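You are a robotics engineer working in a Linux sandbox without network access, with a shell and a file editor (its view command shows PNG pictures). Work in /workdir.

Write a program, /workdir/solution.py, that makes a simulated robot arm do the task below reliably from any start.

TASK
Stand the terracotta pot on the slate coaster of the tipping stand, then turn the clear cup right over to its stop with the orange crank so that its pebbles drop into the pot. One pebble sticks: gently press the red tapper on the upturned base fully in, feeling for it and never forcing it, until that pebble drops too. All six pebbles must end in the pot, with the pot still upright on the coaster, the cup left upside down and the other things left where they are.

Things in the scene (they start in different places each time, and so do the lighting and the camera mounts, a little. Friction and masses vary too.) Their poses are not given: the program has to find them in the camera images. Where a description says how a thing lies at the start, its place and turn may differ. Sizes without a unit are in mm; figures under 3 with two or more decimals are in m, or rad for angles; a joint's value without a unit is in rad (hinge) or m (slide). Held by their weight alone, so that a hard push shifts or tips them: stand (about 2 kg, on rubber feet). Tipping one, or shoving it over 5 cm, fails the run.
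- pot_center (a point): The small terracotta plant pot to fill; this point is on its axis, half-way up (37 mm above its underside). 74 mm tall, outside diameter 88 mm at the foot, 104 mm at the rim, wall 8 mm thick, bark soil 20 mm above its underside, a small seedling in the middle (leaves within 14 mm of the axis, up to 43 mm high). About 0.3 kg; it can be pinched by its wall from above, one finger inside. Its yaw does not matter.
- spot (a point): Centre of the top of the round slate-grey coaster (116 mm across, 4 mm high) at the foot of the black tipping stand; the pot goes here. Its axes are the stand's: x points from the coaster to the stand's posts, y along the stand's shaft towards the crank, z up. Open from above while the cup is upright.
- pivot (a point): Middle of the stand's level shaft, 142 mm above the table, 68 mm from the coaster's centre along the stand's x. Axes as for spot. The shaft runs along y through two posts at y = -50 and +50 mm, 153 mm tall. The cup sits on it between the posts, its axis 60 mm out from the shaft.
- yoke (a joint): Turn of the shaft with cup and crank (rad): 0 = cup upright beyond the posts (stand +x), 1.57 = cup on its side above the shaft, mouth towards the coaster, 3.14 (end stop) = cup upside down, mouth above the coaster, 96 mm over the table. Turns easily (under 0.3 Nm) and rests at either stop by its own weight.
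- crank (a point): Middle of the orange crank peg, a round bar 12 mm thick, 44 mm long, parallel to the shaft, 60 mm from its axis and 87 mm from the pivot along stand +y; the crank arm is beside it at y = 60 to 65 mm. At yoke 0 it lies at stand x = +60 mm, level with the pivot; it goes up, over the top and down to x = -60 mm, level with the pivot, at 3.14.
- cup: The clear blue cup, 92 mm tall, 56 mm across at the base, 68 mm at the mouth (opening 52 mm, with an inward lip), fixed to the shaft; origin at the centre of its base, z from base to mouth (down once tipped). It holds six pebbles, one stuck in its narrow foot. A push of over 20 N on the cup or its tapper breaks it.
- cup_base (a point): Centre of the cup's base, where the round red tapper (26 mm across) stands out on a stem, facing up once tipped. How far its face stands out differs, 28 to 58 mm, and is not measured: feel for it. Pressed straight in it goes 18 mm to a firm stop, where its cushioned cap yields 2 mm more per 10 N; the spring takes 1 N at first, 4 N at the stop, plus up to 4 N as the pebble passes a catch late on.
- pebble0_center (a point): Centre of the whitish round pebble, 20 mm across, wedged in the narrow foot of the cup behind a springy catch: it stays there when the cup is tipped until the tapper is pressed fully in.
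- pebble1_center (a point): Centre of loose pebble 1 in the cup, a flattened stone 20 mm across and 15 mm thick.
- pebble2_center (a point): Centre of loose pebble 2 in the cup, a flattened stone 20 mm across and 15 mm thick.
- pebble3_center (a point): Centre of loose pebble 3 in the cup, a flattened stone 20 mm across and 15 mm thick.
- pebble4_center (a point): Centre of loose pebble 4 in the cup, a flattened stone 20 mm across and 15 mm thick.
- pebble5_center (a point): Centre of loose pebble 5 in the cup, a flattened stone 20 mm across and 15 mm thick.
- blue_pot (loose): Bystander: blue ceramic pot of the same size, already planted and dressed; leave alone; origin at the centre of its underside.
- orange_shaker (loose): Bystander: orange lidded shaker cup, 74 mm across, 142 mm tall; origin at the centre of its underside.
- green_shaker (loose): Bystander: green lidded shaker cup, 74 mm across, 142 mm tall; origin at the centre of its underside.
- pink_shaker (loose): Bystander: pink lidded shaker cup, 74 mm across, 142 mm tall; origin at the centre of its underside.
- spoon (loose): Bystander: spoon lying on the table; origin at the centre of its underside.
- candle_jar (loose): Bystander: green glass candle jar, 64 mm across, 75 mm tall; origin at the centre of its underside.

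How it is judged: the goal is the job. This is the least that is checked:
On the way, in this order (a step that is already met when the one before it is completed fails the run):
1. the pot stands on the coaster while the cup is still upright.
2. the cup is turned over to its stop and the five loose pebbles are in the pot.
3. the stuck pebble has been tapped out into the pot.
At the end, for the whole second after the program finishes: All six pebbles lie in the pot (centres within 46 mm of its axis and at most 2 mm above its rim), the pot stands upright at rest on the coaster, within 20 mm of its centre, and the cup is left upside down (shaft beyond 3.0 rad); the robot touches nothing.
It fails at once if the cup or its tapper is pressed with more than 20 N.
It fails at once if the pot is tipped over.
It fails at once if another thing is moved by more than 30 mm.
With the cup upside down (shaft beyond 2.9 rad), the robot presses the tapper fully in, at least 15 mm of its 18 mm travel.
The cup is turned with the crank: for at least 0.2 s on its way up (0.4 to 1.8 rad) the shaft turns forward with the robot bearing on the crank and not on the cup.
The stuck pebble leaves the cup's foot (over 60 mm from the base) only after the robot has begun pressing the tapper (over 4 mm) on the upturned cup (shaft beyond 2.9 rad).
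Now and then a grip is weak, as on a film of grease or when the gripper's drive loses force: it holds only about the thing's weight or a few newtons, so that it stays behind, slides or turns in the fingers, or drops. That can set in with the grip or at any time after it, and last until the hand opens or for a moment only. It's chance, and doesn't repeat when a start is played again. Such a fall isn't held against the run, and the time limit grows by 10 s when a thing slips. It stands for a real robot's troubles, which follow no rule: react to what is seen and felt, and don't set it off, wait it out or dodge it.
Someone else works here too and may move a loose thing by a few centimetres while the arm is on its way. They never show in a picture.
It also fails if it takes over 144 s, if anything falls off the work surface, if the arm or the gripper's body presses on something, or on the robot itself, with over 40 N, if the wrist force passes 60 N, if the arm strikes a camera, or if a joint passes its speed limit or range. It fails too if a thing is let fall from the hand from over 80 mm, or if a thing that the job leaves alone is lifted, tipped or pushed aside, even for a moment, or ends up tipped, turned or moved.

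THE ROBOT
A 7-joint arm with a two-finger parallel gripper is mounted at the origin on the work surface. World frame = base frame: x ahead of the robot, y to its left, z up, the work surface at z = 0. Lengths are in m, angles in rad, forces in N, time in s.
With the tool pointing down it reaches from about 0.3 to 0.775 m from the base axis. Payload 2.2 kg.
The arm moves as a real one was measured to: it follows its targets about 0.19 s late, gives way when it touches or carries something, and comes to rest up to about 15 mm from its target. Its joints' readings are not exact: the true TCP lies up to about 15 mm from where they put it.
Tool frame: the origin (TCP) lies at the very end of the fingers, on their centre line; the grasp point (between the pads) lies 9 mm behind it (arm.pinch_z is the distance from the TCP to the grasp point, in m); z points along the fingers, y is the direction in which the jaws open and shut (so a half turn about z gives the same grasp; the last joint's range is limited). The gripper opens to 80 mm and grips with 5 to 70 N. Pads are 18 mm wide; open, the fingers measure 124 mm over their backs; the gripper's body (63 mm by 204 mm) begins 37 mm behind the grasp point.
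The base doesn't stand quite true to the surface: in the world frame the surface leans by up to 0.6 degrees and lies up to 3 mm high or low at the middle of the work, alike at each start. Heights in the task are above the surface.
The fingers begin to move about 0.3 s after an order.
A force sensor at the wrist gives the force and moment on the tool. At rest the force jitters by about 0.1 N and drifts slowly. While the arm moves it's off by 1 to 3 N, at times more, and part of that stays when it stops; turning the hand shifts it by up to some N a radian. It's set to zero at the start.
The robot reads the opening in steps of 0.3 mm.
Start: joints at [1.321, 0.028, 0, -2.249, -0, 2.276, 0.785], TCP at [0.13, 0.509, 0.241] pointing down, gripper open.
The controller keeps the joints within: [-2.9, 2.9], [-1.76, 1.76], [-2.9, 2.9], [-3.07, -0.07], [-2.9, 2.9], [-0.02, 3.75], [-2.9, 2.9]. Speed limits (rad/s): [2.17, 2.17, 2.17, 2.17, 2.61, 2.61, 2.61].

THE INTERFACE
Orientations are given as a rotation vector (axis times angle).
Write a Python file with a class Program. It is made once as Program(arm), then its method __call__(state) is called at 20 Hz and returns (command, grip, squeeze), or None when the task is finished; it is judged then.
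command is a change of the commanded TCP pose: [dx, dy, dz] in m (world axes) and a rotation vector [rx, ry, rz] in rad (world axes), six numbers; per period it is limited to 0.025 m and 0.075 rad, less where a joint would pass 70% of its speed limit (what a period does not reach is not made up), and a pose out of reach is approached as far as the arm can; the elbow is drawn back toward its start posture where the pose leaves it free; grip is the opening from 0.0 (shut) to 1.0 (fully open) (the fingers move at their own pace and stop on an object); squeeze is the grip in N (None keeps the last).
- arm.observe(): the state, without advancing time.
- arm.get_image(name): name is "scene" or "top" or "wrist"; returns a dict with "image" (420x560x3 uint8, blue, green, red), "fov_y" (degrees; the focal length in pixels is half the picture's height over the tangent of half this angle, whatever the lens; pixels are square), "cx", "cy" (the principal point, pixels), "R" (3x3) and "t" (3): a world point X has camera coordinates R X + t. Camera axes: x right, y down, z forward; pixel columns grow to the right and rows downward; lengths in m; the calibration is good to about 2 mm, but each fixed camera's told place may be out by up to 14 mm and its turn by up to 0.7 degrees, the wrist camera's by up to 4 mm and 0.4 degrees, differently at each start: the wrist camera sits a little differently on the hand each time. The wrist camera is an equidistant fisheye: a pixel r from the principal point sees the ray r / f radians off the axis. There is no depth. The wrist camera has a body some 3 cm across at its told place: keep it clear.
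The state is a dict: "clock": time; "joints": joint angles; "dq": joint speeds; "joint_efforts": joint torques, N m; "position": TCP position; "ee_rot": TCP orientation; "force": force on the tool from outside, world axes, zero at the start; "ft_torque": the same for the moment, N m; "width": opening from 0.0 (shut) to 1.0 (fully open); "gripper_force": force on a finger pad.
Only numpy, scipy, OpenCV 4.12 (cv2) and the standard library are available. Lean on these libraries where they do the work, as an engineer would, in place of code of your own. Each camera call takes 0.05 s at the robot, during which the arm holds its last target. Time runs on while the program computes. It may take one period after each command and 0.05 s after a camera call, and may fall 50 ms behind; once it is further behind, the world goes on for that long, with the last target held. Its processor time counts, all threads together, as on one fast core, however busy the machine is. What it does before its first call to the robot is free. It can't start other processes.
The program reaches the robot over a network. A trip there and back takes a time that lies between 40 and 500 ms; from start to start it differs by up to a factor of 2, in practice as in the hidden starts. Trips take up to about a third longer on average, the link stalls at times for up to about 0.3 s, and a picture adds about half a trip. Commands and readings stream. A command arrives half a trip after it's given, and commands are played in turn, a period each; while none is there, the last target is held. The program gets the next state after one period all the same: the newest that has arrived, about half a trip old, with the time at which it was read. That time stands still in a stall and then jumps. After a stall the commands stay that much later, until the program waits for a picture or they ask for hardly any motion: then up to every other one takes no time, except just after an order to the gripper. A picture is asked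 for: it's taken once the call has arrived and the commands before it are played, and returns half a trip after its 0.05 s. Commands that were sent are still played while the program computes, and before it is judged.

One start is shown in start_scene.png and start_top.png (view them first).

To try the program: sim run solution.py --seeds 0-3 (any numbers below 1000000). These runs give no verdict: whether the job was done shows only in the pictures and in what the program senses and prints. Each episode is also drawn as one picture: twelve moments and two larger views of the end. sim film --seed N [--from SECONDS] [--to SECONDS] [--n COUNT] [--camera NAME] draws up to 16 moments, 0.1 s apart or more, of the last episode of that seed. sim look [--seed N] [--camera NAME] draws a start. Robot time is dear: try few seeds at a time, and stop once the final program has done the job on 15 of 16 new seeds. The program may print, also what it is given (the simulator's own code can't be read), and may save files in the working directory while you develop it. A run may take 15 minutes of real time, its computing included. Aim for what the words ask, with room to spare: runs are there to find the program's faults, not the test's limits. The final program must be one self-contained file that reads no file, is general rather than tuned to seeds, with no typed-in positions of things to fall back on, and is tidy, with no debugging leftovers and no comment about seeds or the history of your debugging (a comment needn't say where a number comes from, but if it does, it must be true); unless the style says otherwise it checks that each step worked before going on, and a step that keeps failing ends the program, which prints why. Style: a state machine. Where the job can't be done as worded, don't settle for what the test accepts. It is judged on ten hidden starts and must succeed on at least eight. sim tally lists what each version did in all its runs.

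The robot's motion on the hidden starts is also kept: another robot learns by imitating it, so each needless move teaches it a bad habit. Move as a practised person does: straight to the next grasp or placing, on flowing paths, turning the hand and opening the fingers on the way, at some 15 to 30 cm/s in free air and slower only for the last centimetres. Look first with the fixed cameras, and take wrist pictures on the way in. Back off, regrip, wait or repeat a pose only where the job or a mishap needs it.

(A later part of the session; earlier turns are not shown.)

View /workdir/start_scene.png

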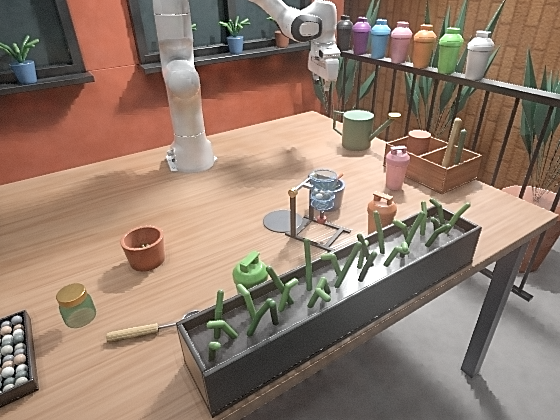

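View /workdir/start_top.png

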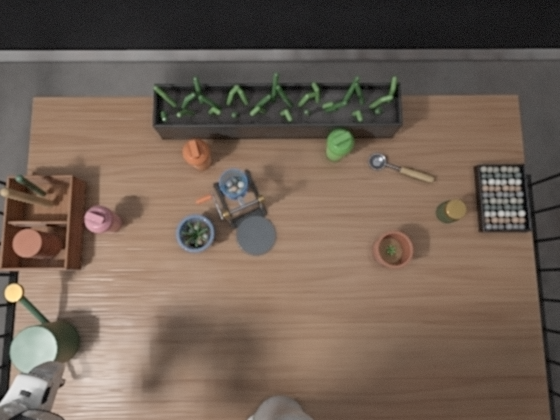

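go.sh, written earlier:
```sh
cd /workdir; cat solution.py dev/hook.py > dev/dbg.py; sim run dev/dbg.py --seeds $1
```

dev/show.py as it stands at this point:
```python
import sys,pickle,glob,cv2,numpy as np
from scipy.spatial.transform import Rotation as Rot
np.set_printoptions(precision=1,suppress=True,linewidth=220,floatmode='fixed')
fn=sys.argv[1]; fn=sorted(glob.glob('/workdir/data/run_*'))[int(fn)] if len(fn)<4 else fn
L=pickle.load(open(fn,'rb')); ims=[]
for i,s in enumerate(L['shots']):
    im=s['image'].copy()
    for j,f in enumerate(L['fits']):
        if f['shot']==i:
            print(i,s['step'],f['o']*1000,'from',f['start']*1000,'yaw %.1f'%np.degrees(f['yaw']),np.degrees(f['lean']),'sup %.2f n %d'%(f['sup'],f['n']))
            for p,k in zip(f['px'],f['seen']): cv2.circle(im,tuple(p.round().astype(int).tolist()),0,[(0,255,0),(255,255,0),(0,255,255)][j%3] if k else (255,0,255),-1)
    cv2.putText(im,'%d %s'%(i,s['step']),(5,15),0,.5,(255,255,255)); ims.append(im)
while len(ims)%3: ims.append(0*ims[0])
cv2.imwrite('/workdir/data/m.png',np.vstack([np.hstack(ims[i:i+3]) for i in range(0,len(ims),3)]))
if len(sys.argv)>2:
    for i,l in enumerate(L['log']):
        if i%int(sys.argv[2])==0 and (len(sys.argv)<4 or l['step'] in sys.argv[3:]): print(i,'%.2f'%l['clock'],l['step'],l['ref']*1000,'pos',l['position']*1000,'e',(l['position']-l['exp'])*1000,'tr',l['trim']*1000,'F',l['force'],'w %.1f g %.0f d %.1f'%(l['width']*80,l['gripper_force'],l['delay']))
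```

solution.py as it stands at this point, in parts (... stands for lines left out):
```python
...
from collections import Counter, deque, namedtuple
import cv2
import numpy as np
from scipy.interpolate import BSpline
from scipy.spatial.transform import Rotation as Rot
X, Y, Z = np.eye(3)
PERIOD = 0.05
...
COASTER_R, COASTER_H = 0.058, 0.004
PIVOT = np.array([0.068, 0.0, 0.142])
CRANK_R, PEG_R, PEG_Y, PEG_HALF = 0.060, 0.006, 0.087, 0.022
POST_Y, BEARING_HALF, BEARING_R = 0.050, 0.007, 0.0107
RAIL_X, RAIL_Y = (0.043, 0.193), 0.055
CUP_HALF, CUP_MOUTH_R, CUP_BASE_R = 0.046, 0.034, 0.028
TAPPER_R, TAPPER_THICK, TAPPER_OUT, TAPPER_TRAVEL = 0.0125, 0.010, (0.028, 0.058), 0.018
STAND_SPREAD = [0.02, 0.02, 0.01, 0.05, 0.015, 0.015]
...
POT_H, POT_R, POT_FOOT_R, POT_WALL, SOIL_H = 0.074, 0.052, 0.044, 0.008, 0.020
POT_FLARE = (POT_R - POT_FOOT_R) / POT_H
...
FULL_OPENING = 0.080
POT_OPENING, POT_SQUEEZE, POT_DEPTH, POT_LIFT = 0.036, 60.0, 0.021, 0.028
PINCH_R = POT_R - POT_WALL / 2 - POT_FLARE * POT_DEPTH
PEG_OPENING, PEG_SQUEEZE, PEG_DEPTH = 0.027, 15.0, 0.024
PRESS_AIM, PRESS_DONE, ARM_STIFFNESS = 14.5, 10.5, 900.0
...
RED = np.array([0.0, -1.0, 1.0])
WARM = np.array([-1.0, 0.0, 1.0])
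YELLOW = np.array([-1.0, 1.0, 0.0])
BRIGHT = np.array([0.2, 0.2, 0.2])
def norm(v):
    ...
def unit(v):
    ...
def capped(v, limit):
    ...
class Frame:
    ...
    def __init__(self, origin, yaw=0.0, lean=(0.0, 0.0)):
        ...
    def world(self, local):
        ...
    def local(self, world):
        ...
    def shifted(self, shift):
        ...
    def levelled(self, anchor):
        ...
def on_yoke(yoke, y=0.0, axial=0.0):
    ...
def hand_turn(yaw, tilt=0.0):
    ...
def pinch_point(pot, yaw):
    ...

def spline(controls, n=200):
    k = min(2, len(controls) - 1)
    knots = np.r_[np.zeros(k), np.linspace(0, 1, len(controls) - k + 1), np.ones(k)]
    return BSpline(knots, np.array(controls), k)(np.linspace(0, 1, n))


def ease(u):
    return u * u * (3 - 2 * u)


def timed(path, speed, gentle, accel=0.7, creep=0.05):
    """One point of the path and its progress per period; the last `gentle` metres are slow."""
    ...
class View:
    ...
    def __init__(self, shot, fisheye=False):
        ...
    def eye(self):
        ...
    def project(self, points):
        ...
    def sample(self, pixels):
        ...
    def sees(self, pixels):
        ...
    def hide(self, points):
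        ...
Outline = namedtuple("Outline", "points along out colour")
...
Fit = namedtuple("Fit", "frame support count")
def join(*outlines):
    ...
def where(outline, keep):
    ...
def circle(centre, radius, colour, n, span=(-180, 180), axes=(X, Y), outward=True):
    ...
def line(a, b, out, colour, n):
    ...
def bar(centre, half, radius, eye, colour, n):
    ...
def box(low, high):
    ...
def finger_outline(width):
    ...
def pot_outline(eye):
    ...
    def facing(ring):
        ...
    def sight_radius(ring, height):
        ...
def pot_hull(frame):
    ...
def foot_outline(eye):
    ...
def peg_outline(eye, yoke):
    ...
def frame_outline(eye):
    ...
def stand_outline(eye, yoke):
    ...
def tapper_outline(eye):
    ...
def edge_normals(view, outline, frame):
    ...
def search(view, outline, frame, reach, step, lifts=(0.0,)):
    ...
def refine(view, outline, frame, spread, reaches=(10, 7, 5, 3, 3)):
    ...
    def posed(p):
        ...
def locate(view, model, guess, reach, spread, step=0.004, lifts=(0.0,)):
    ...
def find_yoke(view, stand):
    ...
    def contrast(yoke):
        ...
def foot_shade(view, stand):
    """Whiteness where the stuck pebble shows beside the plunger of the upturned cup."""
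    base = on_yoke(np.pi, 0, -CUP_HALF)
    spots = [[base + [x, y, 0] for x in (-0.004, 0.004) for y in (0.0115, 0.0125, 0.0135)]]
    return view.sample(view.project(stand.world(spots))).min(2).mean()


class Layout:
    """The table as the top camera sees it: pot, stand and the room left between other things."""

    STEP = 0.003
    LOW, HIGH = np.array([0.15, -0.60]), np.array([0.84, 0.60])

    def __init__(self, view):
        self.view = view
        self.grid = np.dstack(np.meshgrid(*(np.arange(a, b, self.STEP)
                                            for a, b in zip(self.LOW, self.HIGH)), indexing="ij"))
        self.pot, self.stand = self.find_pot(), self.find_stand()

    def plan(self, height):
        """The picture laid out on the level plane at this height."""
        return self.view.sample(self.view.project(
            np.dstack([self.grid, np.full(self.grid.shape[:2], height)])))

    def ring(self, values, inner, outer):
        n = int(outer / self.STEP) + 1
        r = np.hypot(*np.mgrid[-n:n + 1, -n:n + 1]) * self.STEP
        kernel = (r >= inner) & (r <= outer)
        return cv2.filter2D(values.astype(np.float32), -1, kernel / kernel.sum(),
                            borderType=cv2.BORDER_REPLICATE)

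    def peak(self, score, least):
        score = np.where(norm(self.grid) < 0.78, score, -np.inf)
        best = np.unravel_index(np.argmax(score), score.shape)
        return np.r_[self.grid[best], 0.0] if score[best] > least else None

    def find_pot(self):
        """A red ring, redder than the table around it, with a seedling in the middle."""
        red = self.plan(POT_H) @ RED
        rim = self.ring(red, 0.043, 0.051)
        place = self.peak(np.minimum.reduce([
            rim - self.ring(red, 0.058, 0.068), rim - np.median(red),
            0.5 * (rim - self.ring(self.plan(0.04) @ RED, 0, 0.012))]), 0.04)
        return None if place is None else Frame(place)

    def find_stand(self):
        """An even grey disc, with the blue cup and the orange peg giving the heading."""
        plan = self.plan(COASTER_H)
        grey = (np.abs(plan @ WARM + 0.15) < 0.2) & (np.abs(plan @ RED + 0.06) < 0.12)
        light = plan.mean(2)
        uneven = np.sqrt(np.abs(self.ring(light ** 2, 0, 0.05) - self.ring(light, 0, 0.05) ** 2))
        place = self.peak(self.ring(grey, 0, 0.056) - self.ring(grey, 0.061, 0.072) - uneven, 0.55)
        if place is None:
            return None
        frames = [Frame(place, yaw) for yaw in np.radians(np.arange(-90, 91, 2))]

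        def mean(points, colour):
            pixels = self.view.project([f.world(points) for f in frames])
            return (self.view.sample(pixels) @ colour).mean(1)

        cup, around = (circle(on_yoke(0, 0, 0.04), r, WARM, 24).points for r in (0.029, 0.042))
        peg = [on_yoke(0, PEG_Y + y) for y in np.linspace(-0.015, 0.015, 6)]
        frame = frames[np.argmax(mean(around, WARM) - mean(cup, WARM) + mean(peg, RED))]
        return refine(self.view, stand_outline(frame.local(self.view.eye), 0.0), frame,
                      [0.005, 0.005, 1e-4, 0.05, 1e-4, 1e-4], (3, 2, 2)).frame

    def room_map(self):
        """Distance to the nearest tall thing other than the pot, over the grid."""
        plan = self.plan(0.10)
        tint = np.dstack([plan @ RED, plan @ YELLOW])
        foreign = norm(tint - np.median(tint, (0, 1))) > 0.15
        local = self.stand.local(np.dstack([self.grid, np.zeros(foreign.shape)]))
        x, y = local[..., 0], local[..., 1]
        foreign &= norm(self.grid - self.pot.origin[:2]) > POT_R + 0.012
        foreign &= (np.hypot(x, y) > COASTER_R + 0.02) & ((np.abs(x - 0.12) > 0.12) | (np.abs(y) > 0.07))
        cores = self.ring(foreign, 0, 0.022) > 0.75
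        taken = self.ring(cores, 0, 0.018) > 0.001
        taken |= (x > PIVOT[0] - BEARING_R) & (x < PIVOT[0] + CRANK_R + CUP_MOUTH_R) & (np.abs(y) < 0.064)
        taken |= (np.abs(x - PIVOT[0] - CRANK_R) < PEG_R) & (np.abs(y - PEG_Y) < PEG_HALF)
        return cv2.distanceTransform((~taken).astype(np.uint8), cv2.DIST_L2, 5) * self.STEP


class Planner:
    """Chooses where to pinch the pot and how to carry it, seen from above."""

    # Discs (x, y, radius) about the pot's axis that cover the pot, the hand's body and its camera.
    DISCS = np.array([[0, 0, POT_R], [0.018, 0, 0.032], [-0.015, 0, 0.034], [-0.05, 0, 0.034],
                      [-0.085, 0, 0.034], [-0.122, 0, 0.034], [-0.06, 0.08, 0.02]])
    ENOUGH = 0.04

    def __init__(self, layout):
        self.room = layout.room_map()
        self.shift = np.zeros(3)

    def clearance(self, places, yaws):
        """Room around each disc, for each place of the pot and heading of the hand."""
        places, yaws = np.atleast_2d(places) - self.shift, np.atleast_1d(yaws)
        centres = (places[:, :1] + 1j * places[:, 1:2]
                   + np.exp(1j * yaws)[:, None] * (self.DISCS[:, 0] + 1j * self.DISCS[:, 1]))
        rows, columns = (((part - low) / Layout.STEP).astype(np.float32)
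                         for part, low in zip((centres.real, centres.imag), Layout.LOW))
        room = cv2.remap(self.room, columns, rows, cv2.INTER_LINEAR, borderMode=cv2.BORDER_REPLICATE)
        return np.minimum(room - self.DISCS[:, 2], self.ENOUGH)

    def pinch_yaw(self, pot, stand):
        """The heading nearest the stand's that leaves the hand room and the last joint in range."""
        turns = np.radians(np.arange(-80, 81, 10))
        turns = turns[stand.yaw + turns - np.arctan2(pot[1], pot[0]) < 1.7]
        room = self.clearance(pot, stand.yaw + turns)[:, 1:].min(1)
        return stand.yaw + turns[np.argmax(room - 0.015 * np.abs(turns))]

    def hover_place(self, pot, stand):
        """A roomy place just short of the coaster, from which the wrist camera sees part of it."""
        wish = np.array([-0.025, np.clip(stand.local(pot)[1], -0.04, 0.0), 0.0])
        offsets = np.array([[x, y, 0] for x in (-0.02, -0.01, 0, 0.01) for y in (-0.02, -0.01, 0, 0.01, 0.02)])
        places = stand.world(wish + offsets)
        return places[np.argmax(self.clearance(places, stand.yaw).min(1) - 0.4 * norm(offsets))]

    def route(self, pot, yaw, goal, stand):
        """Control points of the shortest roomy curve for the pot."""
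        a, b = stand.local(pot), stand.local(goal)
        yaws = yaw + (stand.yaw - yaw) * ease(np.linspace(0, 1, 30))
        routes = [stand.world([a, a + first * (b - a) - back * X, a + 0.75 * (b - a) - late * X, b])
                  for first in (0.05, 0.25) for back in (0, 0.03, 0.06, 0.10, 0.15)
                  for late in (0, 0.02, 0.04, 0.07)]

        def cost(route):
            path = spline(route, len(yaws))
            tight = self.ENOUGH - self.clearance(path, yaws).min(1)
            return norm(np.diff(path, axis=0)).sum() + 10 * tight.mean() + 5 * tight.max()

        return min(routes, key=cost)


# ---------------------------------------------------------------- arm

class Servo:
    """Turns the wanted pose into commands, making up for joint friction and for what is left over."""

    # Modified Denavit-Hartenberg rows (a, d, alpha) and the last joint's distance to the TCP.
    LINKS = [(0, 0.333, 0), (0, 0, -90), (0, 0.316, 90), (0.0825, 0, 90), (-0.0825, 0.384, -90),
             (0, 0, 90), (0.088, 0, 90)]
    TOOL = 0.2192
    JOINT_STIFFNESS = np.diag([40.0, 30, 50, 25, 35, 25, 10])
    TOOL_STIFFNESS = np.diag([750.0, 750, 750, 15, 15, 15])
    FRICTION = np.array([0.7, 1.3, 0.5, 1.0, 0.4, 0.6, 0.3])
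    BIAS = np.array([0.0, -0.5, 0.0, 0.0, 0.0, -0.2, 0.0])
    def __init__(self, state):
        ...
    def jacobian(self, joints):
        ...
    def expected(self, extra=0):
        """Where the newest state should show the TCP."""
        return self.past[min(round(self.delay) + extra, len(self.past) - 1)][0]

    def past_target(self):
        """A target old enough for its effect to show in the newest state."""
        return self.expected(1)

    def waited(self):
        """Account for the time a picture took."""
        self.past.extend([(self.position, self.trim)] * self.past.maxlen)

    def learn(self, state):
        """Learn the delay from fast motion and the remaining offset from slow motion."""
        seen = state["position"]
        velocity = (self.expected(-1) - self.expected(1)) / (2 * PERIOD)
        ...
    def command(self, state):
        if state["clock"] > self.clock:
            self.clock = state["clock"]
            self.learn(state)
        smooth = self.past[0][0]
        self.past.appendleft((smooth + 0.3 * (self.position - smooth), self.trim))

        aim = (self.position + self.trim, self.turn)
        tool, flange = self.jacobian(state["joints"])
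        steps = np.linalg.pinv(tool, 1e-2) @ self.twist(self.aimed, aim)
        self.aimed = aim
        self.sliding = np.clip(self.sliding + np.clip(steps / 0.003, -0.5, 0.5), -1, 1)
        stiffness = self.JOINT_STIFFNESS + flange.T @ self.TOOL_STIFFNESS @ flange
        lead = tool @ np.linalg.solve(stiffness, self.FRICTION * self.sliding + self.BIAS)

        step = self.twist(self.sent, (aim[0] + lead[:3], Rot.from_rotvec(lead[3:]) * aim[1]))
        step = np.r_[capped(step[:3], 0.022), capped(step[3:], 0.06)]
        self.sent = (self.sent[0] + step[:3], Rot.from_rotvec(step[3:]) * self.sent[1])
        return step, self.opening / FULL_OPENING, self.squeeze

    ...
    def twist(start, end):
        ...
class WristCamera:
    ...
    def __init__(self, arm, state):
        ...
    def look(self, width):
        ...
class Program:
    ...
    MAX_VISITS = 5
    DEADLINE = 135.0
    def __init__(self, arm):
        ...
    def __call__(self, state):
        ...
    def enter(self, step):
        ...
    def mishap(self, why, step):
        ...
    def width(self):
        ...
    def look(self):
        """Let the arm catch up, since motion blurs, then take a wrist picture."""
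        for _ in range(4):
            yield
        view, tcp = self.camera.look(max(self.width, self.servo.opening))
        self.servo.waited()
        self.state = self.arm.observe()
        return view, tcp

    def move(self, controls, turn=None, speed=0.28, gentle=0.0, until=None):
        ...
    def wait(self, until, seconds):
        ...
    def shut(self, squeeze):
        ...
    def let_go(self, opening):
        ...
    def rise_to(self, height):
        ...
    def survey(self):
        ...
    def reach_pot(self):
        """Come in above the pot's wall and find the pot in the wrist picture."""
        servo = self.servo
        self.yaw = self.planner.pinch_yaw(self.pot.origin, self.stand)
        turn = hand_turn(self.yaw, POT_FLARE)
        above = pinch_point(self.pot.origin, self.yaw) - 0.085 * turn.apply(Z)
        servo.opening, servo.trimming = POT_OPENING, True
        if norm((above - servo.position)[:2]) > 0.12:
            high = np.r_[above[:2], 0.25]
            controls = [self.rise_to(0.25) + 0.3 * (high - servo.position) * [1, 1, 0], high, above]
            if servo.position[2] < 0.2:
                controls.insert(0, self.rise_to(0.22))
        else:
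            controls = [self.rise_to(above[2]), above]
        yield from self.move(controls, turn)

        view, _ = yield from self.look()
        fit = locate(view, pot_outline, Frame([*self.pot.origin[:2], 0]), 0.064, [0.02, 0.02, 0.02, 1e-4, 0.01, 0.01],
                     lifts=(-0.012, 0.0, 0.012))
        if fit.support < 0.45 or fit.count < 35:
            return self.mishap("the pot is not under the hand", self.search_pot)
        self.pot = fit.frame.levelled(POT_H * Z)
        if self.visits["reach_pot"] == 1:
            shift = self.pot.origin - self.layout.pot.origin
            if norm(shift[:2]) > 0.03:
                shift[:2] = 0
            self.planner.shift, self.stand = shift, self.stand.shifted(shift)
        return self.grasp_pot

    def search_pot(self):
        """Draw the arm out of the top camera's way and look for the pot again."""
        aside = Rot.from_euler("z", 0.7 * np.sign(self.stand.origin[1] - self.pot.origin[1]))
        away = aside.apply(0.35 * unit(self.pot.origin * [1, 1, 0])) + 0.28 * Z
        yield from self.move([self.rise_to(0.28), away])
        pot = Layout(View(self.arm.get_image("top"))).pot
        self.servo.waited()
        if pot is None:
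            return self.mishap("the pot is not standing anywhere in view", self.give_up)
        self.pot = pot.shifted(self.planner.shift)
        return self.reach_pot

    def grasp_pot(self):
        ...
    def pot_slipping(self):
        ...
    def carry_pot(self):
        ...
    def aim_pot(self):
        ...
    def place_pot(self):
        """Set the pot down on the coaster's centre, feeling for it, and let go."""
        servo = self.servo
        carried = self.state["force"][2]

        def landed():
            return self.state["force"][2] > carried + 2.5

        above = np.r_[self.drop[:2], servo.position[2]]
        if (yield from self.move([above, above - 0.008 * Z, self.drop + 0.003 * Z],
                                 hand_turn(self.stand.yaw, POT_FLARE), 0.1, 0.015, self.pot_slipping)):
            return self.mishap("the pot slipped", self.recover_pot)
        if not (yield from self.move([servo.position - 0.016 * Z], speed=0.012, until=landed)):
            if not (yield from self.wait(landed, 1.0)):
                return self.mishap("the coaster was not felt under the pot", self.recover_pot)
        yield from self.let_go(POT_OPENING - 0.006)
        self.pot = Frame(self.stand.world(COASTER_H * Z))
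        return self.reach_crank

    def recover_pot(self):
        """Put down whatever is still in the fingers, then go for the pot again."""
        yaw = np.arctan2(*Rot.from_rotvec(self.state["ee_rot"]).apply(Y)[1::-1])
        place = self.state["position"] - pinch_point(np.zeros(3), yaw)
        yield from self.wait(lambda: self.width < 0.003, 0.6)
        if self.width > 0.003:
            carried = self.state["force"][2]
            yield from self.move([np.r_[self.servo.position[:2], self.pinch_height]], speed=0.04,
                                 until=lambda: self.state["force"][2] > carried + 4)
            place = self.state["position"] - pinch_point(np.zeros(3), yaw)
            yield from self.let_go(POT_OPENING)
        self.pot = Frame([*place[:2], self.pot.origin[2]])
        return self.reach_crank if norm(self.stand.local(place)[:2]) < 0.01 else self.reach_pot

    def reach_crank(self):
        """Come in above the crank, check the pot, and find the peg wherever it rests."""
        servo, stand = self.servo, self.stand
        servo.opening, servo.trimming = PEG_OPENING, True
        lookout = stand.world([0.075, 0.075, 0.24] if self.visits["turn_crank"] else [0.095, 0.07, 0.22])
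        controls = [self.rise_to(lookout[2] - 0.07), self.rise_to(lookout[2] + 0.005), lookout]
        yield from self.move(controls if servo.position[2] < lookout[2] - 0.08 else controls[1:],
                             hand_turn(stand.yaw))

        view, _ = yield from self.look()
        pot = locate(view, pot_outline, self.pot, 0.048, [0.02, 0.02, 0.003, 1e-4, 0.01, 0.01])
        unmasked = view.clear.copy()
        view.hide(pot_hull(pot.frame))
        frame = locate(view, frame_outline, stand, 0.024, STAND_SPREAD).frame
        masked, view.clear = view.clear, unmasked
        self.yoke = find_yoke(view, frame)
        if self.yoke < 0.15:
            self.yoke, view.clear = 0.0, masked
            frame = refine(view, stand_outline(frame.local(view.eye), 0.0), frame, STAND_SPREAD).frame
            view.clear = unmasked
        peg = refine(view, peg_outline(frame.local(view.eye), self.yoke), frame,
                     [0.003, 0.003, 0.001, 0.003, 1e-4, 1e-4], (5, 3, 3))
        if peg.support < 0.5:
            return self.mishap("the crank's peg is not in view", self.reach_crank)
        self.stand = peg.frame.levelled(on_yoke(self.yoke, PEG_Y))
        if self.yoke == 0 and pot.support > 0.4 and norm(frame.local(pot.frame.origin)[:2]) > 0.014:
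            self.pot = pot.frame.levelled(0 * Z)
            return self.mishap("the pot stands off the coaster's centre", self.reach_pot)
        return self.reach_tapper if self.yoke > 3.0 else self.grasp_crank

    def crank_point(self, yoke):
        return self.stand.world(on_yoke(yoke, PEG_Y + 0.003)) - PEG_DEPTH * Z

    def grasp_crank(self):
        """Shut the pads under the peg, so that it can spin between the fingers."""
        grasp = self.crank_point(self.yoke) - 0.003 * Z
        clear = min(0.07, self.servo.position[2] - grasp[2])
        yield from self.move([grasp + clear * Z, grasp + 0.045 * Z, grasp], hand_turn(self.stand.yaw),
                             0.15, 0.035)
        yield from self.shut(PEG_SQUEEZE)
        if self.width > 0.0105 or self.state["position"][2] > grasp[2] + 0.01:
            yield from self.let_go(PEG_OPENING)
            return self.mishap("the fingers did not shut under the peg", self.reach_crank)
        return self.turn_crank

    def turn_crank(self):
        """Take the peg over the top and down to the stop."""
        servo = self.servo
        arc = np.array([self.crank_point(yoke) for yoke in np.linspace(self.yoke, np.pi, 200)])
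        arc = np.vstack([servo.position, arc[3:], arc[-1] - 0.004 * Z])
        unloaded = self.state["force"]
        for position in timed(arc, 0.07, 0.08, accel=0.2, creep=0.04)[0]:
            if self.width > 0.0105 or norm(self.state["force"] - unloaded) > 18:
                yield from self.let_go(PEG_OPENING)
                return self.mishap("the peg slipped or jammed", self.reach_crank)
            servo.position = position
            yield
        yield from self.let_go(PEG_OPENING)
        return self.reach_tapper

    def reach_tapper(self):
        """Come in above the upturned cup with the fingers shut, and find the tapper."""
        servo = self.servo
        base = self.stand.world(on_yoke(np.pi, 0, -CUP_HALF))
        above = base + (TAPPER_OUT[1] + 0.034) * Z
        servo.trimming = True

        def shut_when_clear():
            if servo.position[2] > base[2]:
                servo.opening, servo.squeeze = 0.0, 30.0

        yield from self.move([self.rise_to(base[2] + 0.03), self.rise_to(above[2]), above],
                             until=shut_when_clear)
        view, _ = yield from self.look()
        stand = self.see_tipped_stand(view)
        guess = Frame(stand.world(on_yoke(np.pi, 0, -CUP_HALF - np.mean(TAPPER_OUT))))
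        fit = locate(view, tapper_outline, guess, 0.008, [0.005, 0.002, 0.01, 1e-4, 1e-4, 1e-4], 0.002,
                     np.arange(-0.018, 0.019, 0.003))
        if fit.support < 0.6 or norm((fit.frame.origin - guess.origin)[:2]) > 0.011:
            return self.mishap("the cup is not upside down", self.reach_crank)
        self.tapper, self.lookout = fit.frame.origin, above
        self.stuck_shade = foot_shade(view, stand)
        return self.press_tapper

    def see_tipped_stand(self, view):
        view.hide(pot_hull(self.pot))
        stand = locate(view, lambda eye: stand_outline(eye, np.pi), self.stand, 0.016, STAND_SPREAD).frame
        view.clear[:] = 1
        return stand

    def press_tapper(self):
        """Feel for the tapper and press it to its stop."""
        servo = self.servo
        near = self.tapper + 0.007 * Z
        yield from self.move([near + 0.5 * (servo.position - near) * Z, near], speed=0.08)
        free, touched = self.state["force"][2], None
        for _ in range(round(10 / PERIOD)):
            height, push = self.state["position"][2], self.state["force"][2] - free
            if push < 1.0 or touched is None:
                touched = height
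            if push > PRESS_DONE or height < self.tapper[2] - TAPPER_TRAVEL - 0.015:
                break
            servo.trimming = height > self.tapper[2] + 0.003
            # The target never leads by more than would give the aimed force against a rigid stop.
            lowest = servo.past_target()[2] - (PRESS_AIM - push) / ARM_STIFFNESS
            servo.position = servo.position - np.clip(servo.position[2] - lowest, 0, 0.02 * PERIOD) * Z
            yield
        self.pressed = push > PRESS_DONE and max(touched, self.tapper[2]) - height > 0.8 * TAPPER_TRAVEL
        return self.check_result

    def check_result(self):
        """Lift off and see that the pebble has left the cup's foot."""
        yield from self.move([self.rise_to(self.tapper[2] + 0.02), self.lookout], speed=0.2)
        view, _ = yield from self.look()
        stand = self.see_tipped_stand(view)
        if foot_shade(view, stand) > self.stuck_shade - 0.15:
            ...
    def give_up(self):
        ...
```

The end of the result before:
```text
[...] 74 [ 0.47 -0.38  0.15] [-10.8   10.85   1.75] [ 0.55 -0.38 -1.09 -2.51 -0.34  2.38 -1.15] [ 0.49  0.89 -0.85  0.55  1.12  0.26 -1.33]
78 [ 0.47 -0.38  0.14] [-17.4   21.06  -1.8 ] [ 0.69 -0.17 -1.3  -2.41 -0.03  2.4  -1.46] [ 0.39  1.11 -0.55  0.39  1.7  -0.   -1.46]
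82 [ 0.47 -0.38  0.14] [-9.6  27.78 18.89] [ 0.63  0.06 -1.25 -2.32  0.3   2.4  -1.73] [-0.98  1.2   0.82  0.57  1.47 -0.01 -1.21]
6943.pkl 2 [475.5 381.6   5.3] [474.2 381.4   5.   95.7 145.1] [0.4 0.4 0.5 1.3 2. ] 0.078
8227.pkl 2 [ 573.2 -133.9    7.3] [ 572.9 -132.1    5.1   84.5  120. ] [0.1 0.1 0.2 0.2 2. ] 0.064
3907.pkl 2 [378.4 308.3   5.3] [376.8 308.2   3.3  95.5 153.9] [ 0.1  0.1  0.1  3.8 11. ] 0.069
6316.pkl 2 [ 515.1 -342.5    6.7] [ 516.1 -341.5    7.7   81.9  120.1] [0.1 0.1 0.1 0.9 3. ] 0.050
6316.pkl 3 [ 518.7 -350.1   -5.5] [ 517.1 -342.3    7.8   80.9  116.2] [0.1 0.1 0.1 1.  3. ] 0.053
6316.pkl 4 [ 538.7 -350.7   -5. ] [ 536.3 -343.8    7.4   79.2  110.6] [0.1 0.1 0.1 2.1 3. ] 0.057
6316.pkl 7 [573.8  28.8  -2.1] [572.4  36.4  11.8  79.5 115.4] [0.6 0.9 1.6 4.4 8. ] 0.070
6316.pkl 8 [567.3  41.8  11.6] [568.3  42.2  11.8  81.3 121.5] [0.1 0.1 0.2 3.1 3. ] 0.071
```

```bash
cd /workdir; python3 - <<'E'
s=open('/workdir/solution.py').read()
def rep(a,b):
    global s
    assert s.count(a)>=1,a
    s=s.replace(a,b)
rep('''            high = np.r_[above[:2], 0.25]
            controls = [self.rise_to(0.25) + 0.3 * (high - servo.position) * [1, 1, 0], high, above]
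''','''            controls = [*sweep(servo.position, above, 0.255), above]
''')
rep('''def ease(u):''','''def sweep(start, goal, height):
    """Level control points to above the goal that swing round the base, to keep the elbow up."""
    a, b = complex(*start[:2]), complex(*goal[:2])
    swing = np.angle(b / a)
    u = np.linspace(0, 1, 3 + int(abs(swing) / 0.5))[1:]
    radius = abs(a) + u * (abs(b) - abs(a))
    radius[:-1] = np.maximum(radius[:-1], min(0.52, 0.5 * abs(swing)))
    points = radius * np.exp(1j * (np.angle(a) + u * swing))
    return np.c_[points.real, points.imag, np.full(len(u), height)]


def ease(u):''')
rep('''    def waited(self):
        """Account for the time a picture took."""
''','''    def waited(self, state):
        """Account for the time a picture took, and for any motion that the controller dropped."""
        miss = self.twist((state["position"], Rot.from_rotvec(state["ee_rot"])), (self.position, self.turn))
        if np.abs(state["dq"]).max() < 0.1 and (norm(miss[:3]) > 0.015 or norm(miss[3:]) > 0.06):
            self.sent = (self.sent[0] - miss[:3], Rot.from_rotvec(-miss[3:]) * self.sent[1])
''')
rep('''        self.servo.waited()
        self.state = self.arm.observe()
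''','''        self.state = self.arm.observe()
        self.servo.waited(self.state)
''')
rep('        self.servo.waited()\n','        self.servo.waited(self.arm.observe())\n')
rep('''        steps = np.linalg.pinv(tool, 1e-2) @ self.twist(self.aimed, aim)
''','''        inverse = np.linalg.pinv(tool, 1e-2)
        steps = inverse @ self.twist(self.aimed, aim)
''')
rep('''        self.sent = (self.sent[0] + step''','''        step /= max(1.0, np.abs(inverse @ step).max() / (self.JOINT_SPEED * PERIOD))
        self.sent = (self.sent[0] + step''')
rep('''    TOOL = 0.2192
''','''    TOOL = 0.2192
    JOINT_SPEED = 1.2
''')
open('/workdir/solution.py','w').write(s)
E
cat > dev/sum.py <<'E'
import sys,pickle,glob,cv2,numpy as np
from scipy.spatial.transform import Rotation as Rot
sys.path.insert(0,'/workdir')
import solution as S
np.set_printoptions(precision=0,suppress=True,linewidth=220,floatmode='fixed')
ims=[]
for fn in sorted(glob.glob('/workdir/data/run_*'))[-int(sys.argv[1]):]:
    L=pickle.load(open(fn,'rb')); log=L['log']; F=lambda st:[f for f in L['fits'] if L['shots'][f['shot']]['step']==st]
    lay=S.Layout(S.View(L['shots'][0])); print('==',fn[-10:],'delay %.1f'%log[-1]['delay'],'T %.1f'%log[-1]['clock'],'q3 %.2f'%min(l['joints'][2] for l in log),'fing',F('survey')[1]['o']*1e3,'%.2f'%F('survey')[1]['sup'])
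    try:
        a=F('aim_pot'); c=F('reach_crank'); t=F('reach_tapper')
        print('  potshift',(F('reach_pot')[0]['o']-lay.pot.origin)*1e3,'standshift',(a[1]['o']-lay.stand.origin)*1e3,'placed',S.Frame(c[-2]['o'],c[-2]['yaw']).local(c[0]['o'])*1e3,'sup',' '.join('%.2f/%d'%(f['sup'],f['n']) for f in F('reach_pot')+a+c+t))
        out='  '
        for st in ('grasp_pot','place_pot','grasp_crank'):
            l=[l for l in log if l['step']==st][-1]; out+='%s e %s w %.1f F %s | '%(st,(l['position']-l['ref'])*1e3,l['width']*80,l['force'])
        print(out)
        out='  Fmax '
        for st in ('grasp_pot','place_pot','reach_crank','grasp_crank','turn_crank','reach_tapper','press_tapper','check_result'):
            out+='%s %s '%(st,np.abs([l['force'] for l in log if l['step']==st]).max(0))
        print(out)
        tp=L['ev'][-1][3]['tapper']; p=[l for l in log if l['step'] in('press_tapper','check_result')]; lo=min(p,key=lambda l:l['position'][2])
        print('  tapper depth',(lo['position']-tp)*1e3,'out',(tp[2]-t[0]['o'][2]-.188)*1e3//1,'turn wmax %.1f'%max(l['width']*80 for l in log if l['step']=='turn_crank'),'shade',['%.2f'%S.foot_shade(S.View(L['shots'][f['shot']],True),S.Frame(f['o'],f['yaw'],f['lean'])) for f in t[:1]+F('check_result')])
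    except Exception as e: print('  ',repr(e))
    w=[s for s in L['shots'] if s['name']=='wrist']; row=np.hstack([w[-2]['image'][20:340,130:430],w[-1]['image'][20:340,130:430],cv2.resize(L['shots'][-2]['image'][130:290,200:380],None,fx=2,fy=2,interpolation=cv2.INTER_CUBIC)]); cv2.putText(row,fn[-10:],(5,15),0,.5,(255,255,255)); ims.append(row)
if len(ims)%2: ims.append(0*ims[0])
cv2.imwrite('/workdir/data/s.png',np.vstack([np.hstack(ims[i:i+2]) for i in range(0,len(ims),2)]))
E
bash dev/go.sh 3,134,80,36; python3 dev/sum.py 7
```

View /workdir/data/s.png

```text
seed 3: ran (36.28 s, 0.12 s of it while the program computed)
  peaks (forces smoothed over 0.04 s; joint_speed as a share of its limit): {'wrist_N': 11.84, 'joint_speed': 0.45}; upsets: ['pot was moved 25 mm at 5.3 s']
  printed:
    Done: the cup is upside down over the pot and its foot is empty.
    /workdir/data/run_1799217914037.pkl survey@0.0 reach_pot@0.0 grasp_pot@6.8 carry_pot@9.0 aim_pot@11.3 place_pot@12.2 reach_crank@14.9 grasp_crank@17.6 turn_crank@20.2 reach_tapper@24.9 press_tapper@27.3 check_result@31.7 None@33.3
seed 134: ran (40.47 s, 0.12 s of it while the program computed)
  peaks (forces smoothed over 0.04 s; joint_speed as a share of its limit): {'wrist_N': 11.99, 'joint_speed': 0.45}; upsets: ['pot was moved 31 mm at 5.0 s']
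  printed:
    20.3 s: the fingers did not shut under the peg
    Done: the cup is upside down over the pot and its foot is empty.
    /workdir/data/run_1799217923215.pkl survey@0.0 reach_pot@0.0 grasp_pot@5.6 carry_pot@7.7 aim_pot@9.3 place_pot@10.2 reach_crank@13.6 grasp_crank@16.1 reach_crank@20.3 grasp_crank@22.1 turn_crank@24.7 reach_tapper@29.4 press_tapper@31.8 check_result@36.2 None@37.8
seed 80: ran (32.9 s, 0.15 s of it while the program computed)
  peaks (forces smoothed over 0.04 s; joint_speed as a share of its limit): {'wrist_N': 12.67, 'joint_speed': 0.4}; upsets: ['pot was moved 27 mm at 4.7 s']
  printed:
    Done: the cup is upside down over the pot and its foot is empty.
    /workdir/data/run_1799217892375.pkl survey@0.0 reach_pot@0.0 grasp_pot@5.8 carry_pot@7.8 aim_pot@9.7 place_pot@10.5 reach_crank@12.8 grasp_crank@15.4 turn_crank@17.9 reach_tapper@22.6 press_tapper@24.9 check_result@28.8 None@30.4
seed 36: ran (36.79 s, 0.07 s of it while the program computed)
  peaks (forces smoothed over 0.04 s; joint_speed as a share of its limit): {'wrist_N': 14.96, 'joint_speed': 0.44}
  printed:
    Done: the cup is upside down over the pot and its foot is empty.
    /workdir/data/run_1799217919254.pkl survey@0.0 reach_pot@0.0 grasp_pot@7.0 carry_pot@9.2 aim_pot@11.2 place_pot@12.3 reach_crank@15.1 grasp_crank@17.8 turn_crank@20.3 reach_tapper@25.3 press_tapper@27.7 check_result@31.9 None@33.7
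seed 3 drawn, picture: /workdir/pics/film_12_3.png
seed 36 drawn, picture: /workdir/pics/film_12_36.png
seed 80 drawn, picture: /workdir/pics/film_12_80.png
seed 134 drawn, picture: /workdir/pics/film_12_134.png
4 run
== 638227.pkl delay 8.9 T 29.5 q3 -0.63 fing [ 2. -1.  2.] 0.93
  potshift [  9. -14.   7.] standshift [ 10. -14.   8.] placed [-2. -2.  1.] sup 0.92/85 0.86/44 0.95/61 0.87/82 0.88/76 0.93/115 1.00/42 0.94/108 0.98/47
  grasp_pot e [1. 1. 0.] w 10.6 F [-0.  0.  0.] | place_pot e [-2. -1.  3.] w 9.3 F [-1.  1. -0.] | grasp_crank e [1. 2. 3.] w 9.8 F [-8. -1.  0.] | 
  Fmax grasp_pot [0. 1. 1.] place_pot [4. 1. 4.] reach_crank [2. 1. 2.] grasp_crank [8. 1. 1.] turn_crank [3. 1. 4.] reach_tapper [1. 2. 2.] press_tapper [ 3.  1. 10.] check_result [ 4.  1. 12.] 
  tapper depth [  0.   1. -17.] out 28.0 turn wmax 3.5 shade ['5.31', '4.90']
== 643907.pkl delay 9.7 T 29.4 q3 -0.26 fing [-1. -2.  2.] 0.75
  potshift [-9. 32.  5.] standshift [17. 19.  7.] placed [ 3. -4. -3.] sup 0.91/108 0.78/38 0.98/48 0.46/39 0.88/67 0.92/110 1.00/42 0.90/91 0.96/46
  grasp_pot e [ 2. -5. -1.] w 15.3 F [-1. -0. -0.] | place_pot e [-1. -0.  4.] w 10.6 F [-0.  0. -0.] | grasp_crank e [1. 0. 2.] w 13.1 F [-2.  0.  1.] | 
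  Fmax grasp_pot [1. 1. 1.] place_pot [4. 1. 4.] reach_crank [2. 2. 2.] grasp_crank [2. 1. 1.] turn_crank [6. 1. 5.] reach_tapper [1. 2. 2.] press_tapper [ 3.  1. 11.] check_result [ 5.  0. 13.] 
  tapper depth [  0.   1. -18.] out 26.0 turn wmax 9.3 shade ['5.16', '4.89']
== 696316.pkl delay 12.7 T 37.6 q3 -1.31 fing [ 1.  1. -1.] 0.84
  potshift [-10.  29.   7.] standshift [ 5.  6. -2.] placed [-8. 17.  0.] sup 0.89/90 0.62/61 0.66/62 0.61/62 0.77/79 0.88/35 0.94/48 0.81/70 0.82/31 0.78/57 0.83/35
   IndexError('list index out of range')
== 892375.pkl delay 9.3 T 30.4 q3 -0.55 fing [ 2. -2. -1.] 0.96
  potshift [5. 7. 6.] standshift [  2. -11.   6.] placed [-1. -1.  6.] sup 0.94/124 0.97/63 1.00/55 1.00/103 0.95/69 0.89/101 0.81/34 0.91/94 1.00/48
  grasp_pot e [ 1. -1.  2.] w 14.6 F [-0. -0.  0.] | place_pot e [-3. -1.  4.] w 8.8 F [-1.  0. -1.] | grasp_crank e [-1. -0.  3.] w 7.3 F [-0. -0. -0.] | 
  Fmax grasp_pot [1. 1. 1.] place_pot [7. 2. 6.] reach_crank [2. 1. 2.] grasp_crank [1. 1. 1.] turn_crank [2. 2. 4.] reach_tapper [1. 2. 2.] press_tapper [ 4.  1. 10.] check_result [ 4.  1. 12.] 
  tapper depth [  0.  -0. -17.] out 31.0 turn wmax 2.5 shade ['5.29', '5.14']
== 914037.pkl delay 10.6 T 33.3 q3 -0.46 fing [ 1.  1. -1.] 0.89
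  potshift [-10.  29.   6.] standshift [1. 5. 5.] placed [-5. -0.  2.] sup 0.85/132 0.90/55 1.00/58 0.92/106 0.97/68 0.92/101 0.83/35 0.94/100 1.00/48
  grasp_pot e [-0. -1.  3.] w 13.1 F [1. 0. 1.] | place_pot e [-4. -2.  5.] w 8.3 F [-4. -0.  1.] | grasp_crank e [ 0. -2.  2.] w 11.3 F [ 3.  1. -2.] | 
  Fmax grasp_pot [1. 1. 1.] place_pot [4. 1. 4.] reach_crank [2. 1. 2.] grasp_crank [3. 1. 2.] turn_crank [3. 1. 5.] reach_tapper [1. 2. 2.] press_tapper [2. 1. 9.] check_result [ 3.  1. 11.] 
  tapper depth [  1.   2. -17.] out 30.0 turn wmax 9.3 shade ['5.33', '4.82']
== 919254.pkl delay 11.8 T 33.7 q3 -0.61 fing [0. 2. 2.] 0.95
  potshift [ 7. -4.  7.] standshift [7. 6. 7.] placed [-2. -3.  0.] sup 0.90/113 0.97/59 1.00/63 0.98/116 0.91/71 0.95/113 1.00/42 0.96/98 1.00/48
  grasp_pot e [ 0. -0.  2.] w 12.1 F [-0.  0.  0.] | place_pot e [-3. -3.  4.] w 9.8 F [-1. -0.  1.] | grasp_crank e [-1. -0.  3.] w 9.8 F [ 5. -1. -2.] | 
  Fmax grasp_pot [1. 1. 1.] place_pot [4. 1. 4.] reach_crank [2. 1. 2.] grasp_crank [5. 1. 2.] turn_crank [2. 1. 6.] reach_tapper [2. 2. 2.] press_tapper [ 5.  1. 10.] check_result [ 7.  1. 14.] 
  tapper depth [  0.  -0. -15.] out 24.0 turn wmax 8.8 shade ['5.18', '4.69']
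== 923215.pkl delay 11.7 T 37.8 q3 -0.47 fing [ 2. -2.  3.] 0.96
  potshift [-13.  -6.   5.] standshift [ 8. 12.  5.] placed [ 0.  2. -1.] sup 0.88/119 0.97/70 1.00/58 0.93/98 0.96/70 0.90/100 0.86/36 0.89/120 0.95/75 0.97/115 1.00/42 0.89/93 1.00/48
  grasp_pot e [2. 2. 4.] w 13.1 F [ 0.  0. -0.] | place_pot e [-0.  0.  9.] w 9.6 F [0. 0. 0.] | grasp_crank e [-2.  0.  1.] w 8.0 F [ 4.  1. -2.] | 
  Fmax grasp_pot [1. 1. 1.] place_pot [3. 1. 4.] reach_crank [1. 1. 1.] grasp_crank [6. 2. 3.] turn_crank [3. 1. 4.] reach_tapper [1. 2. 2.] press_tapper [ 2.  1. 11.] check_result [ 3.  1. 12.] 
  tapper depth [  1.   0. -16.] out 35.0 turn wmax 3.5 shade ['5.33', '4.98']
```

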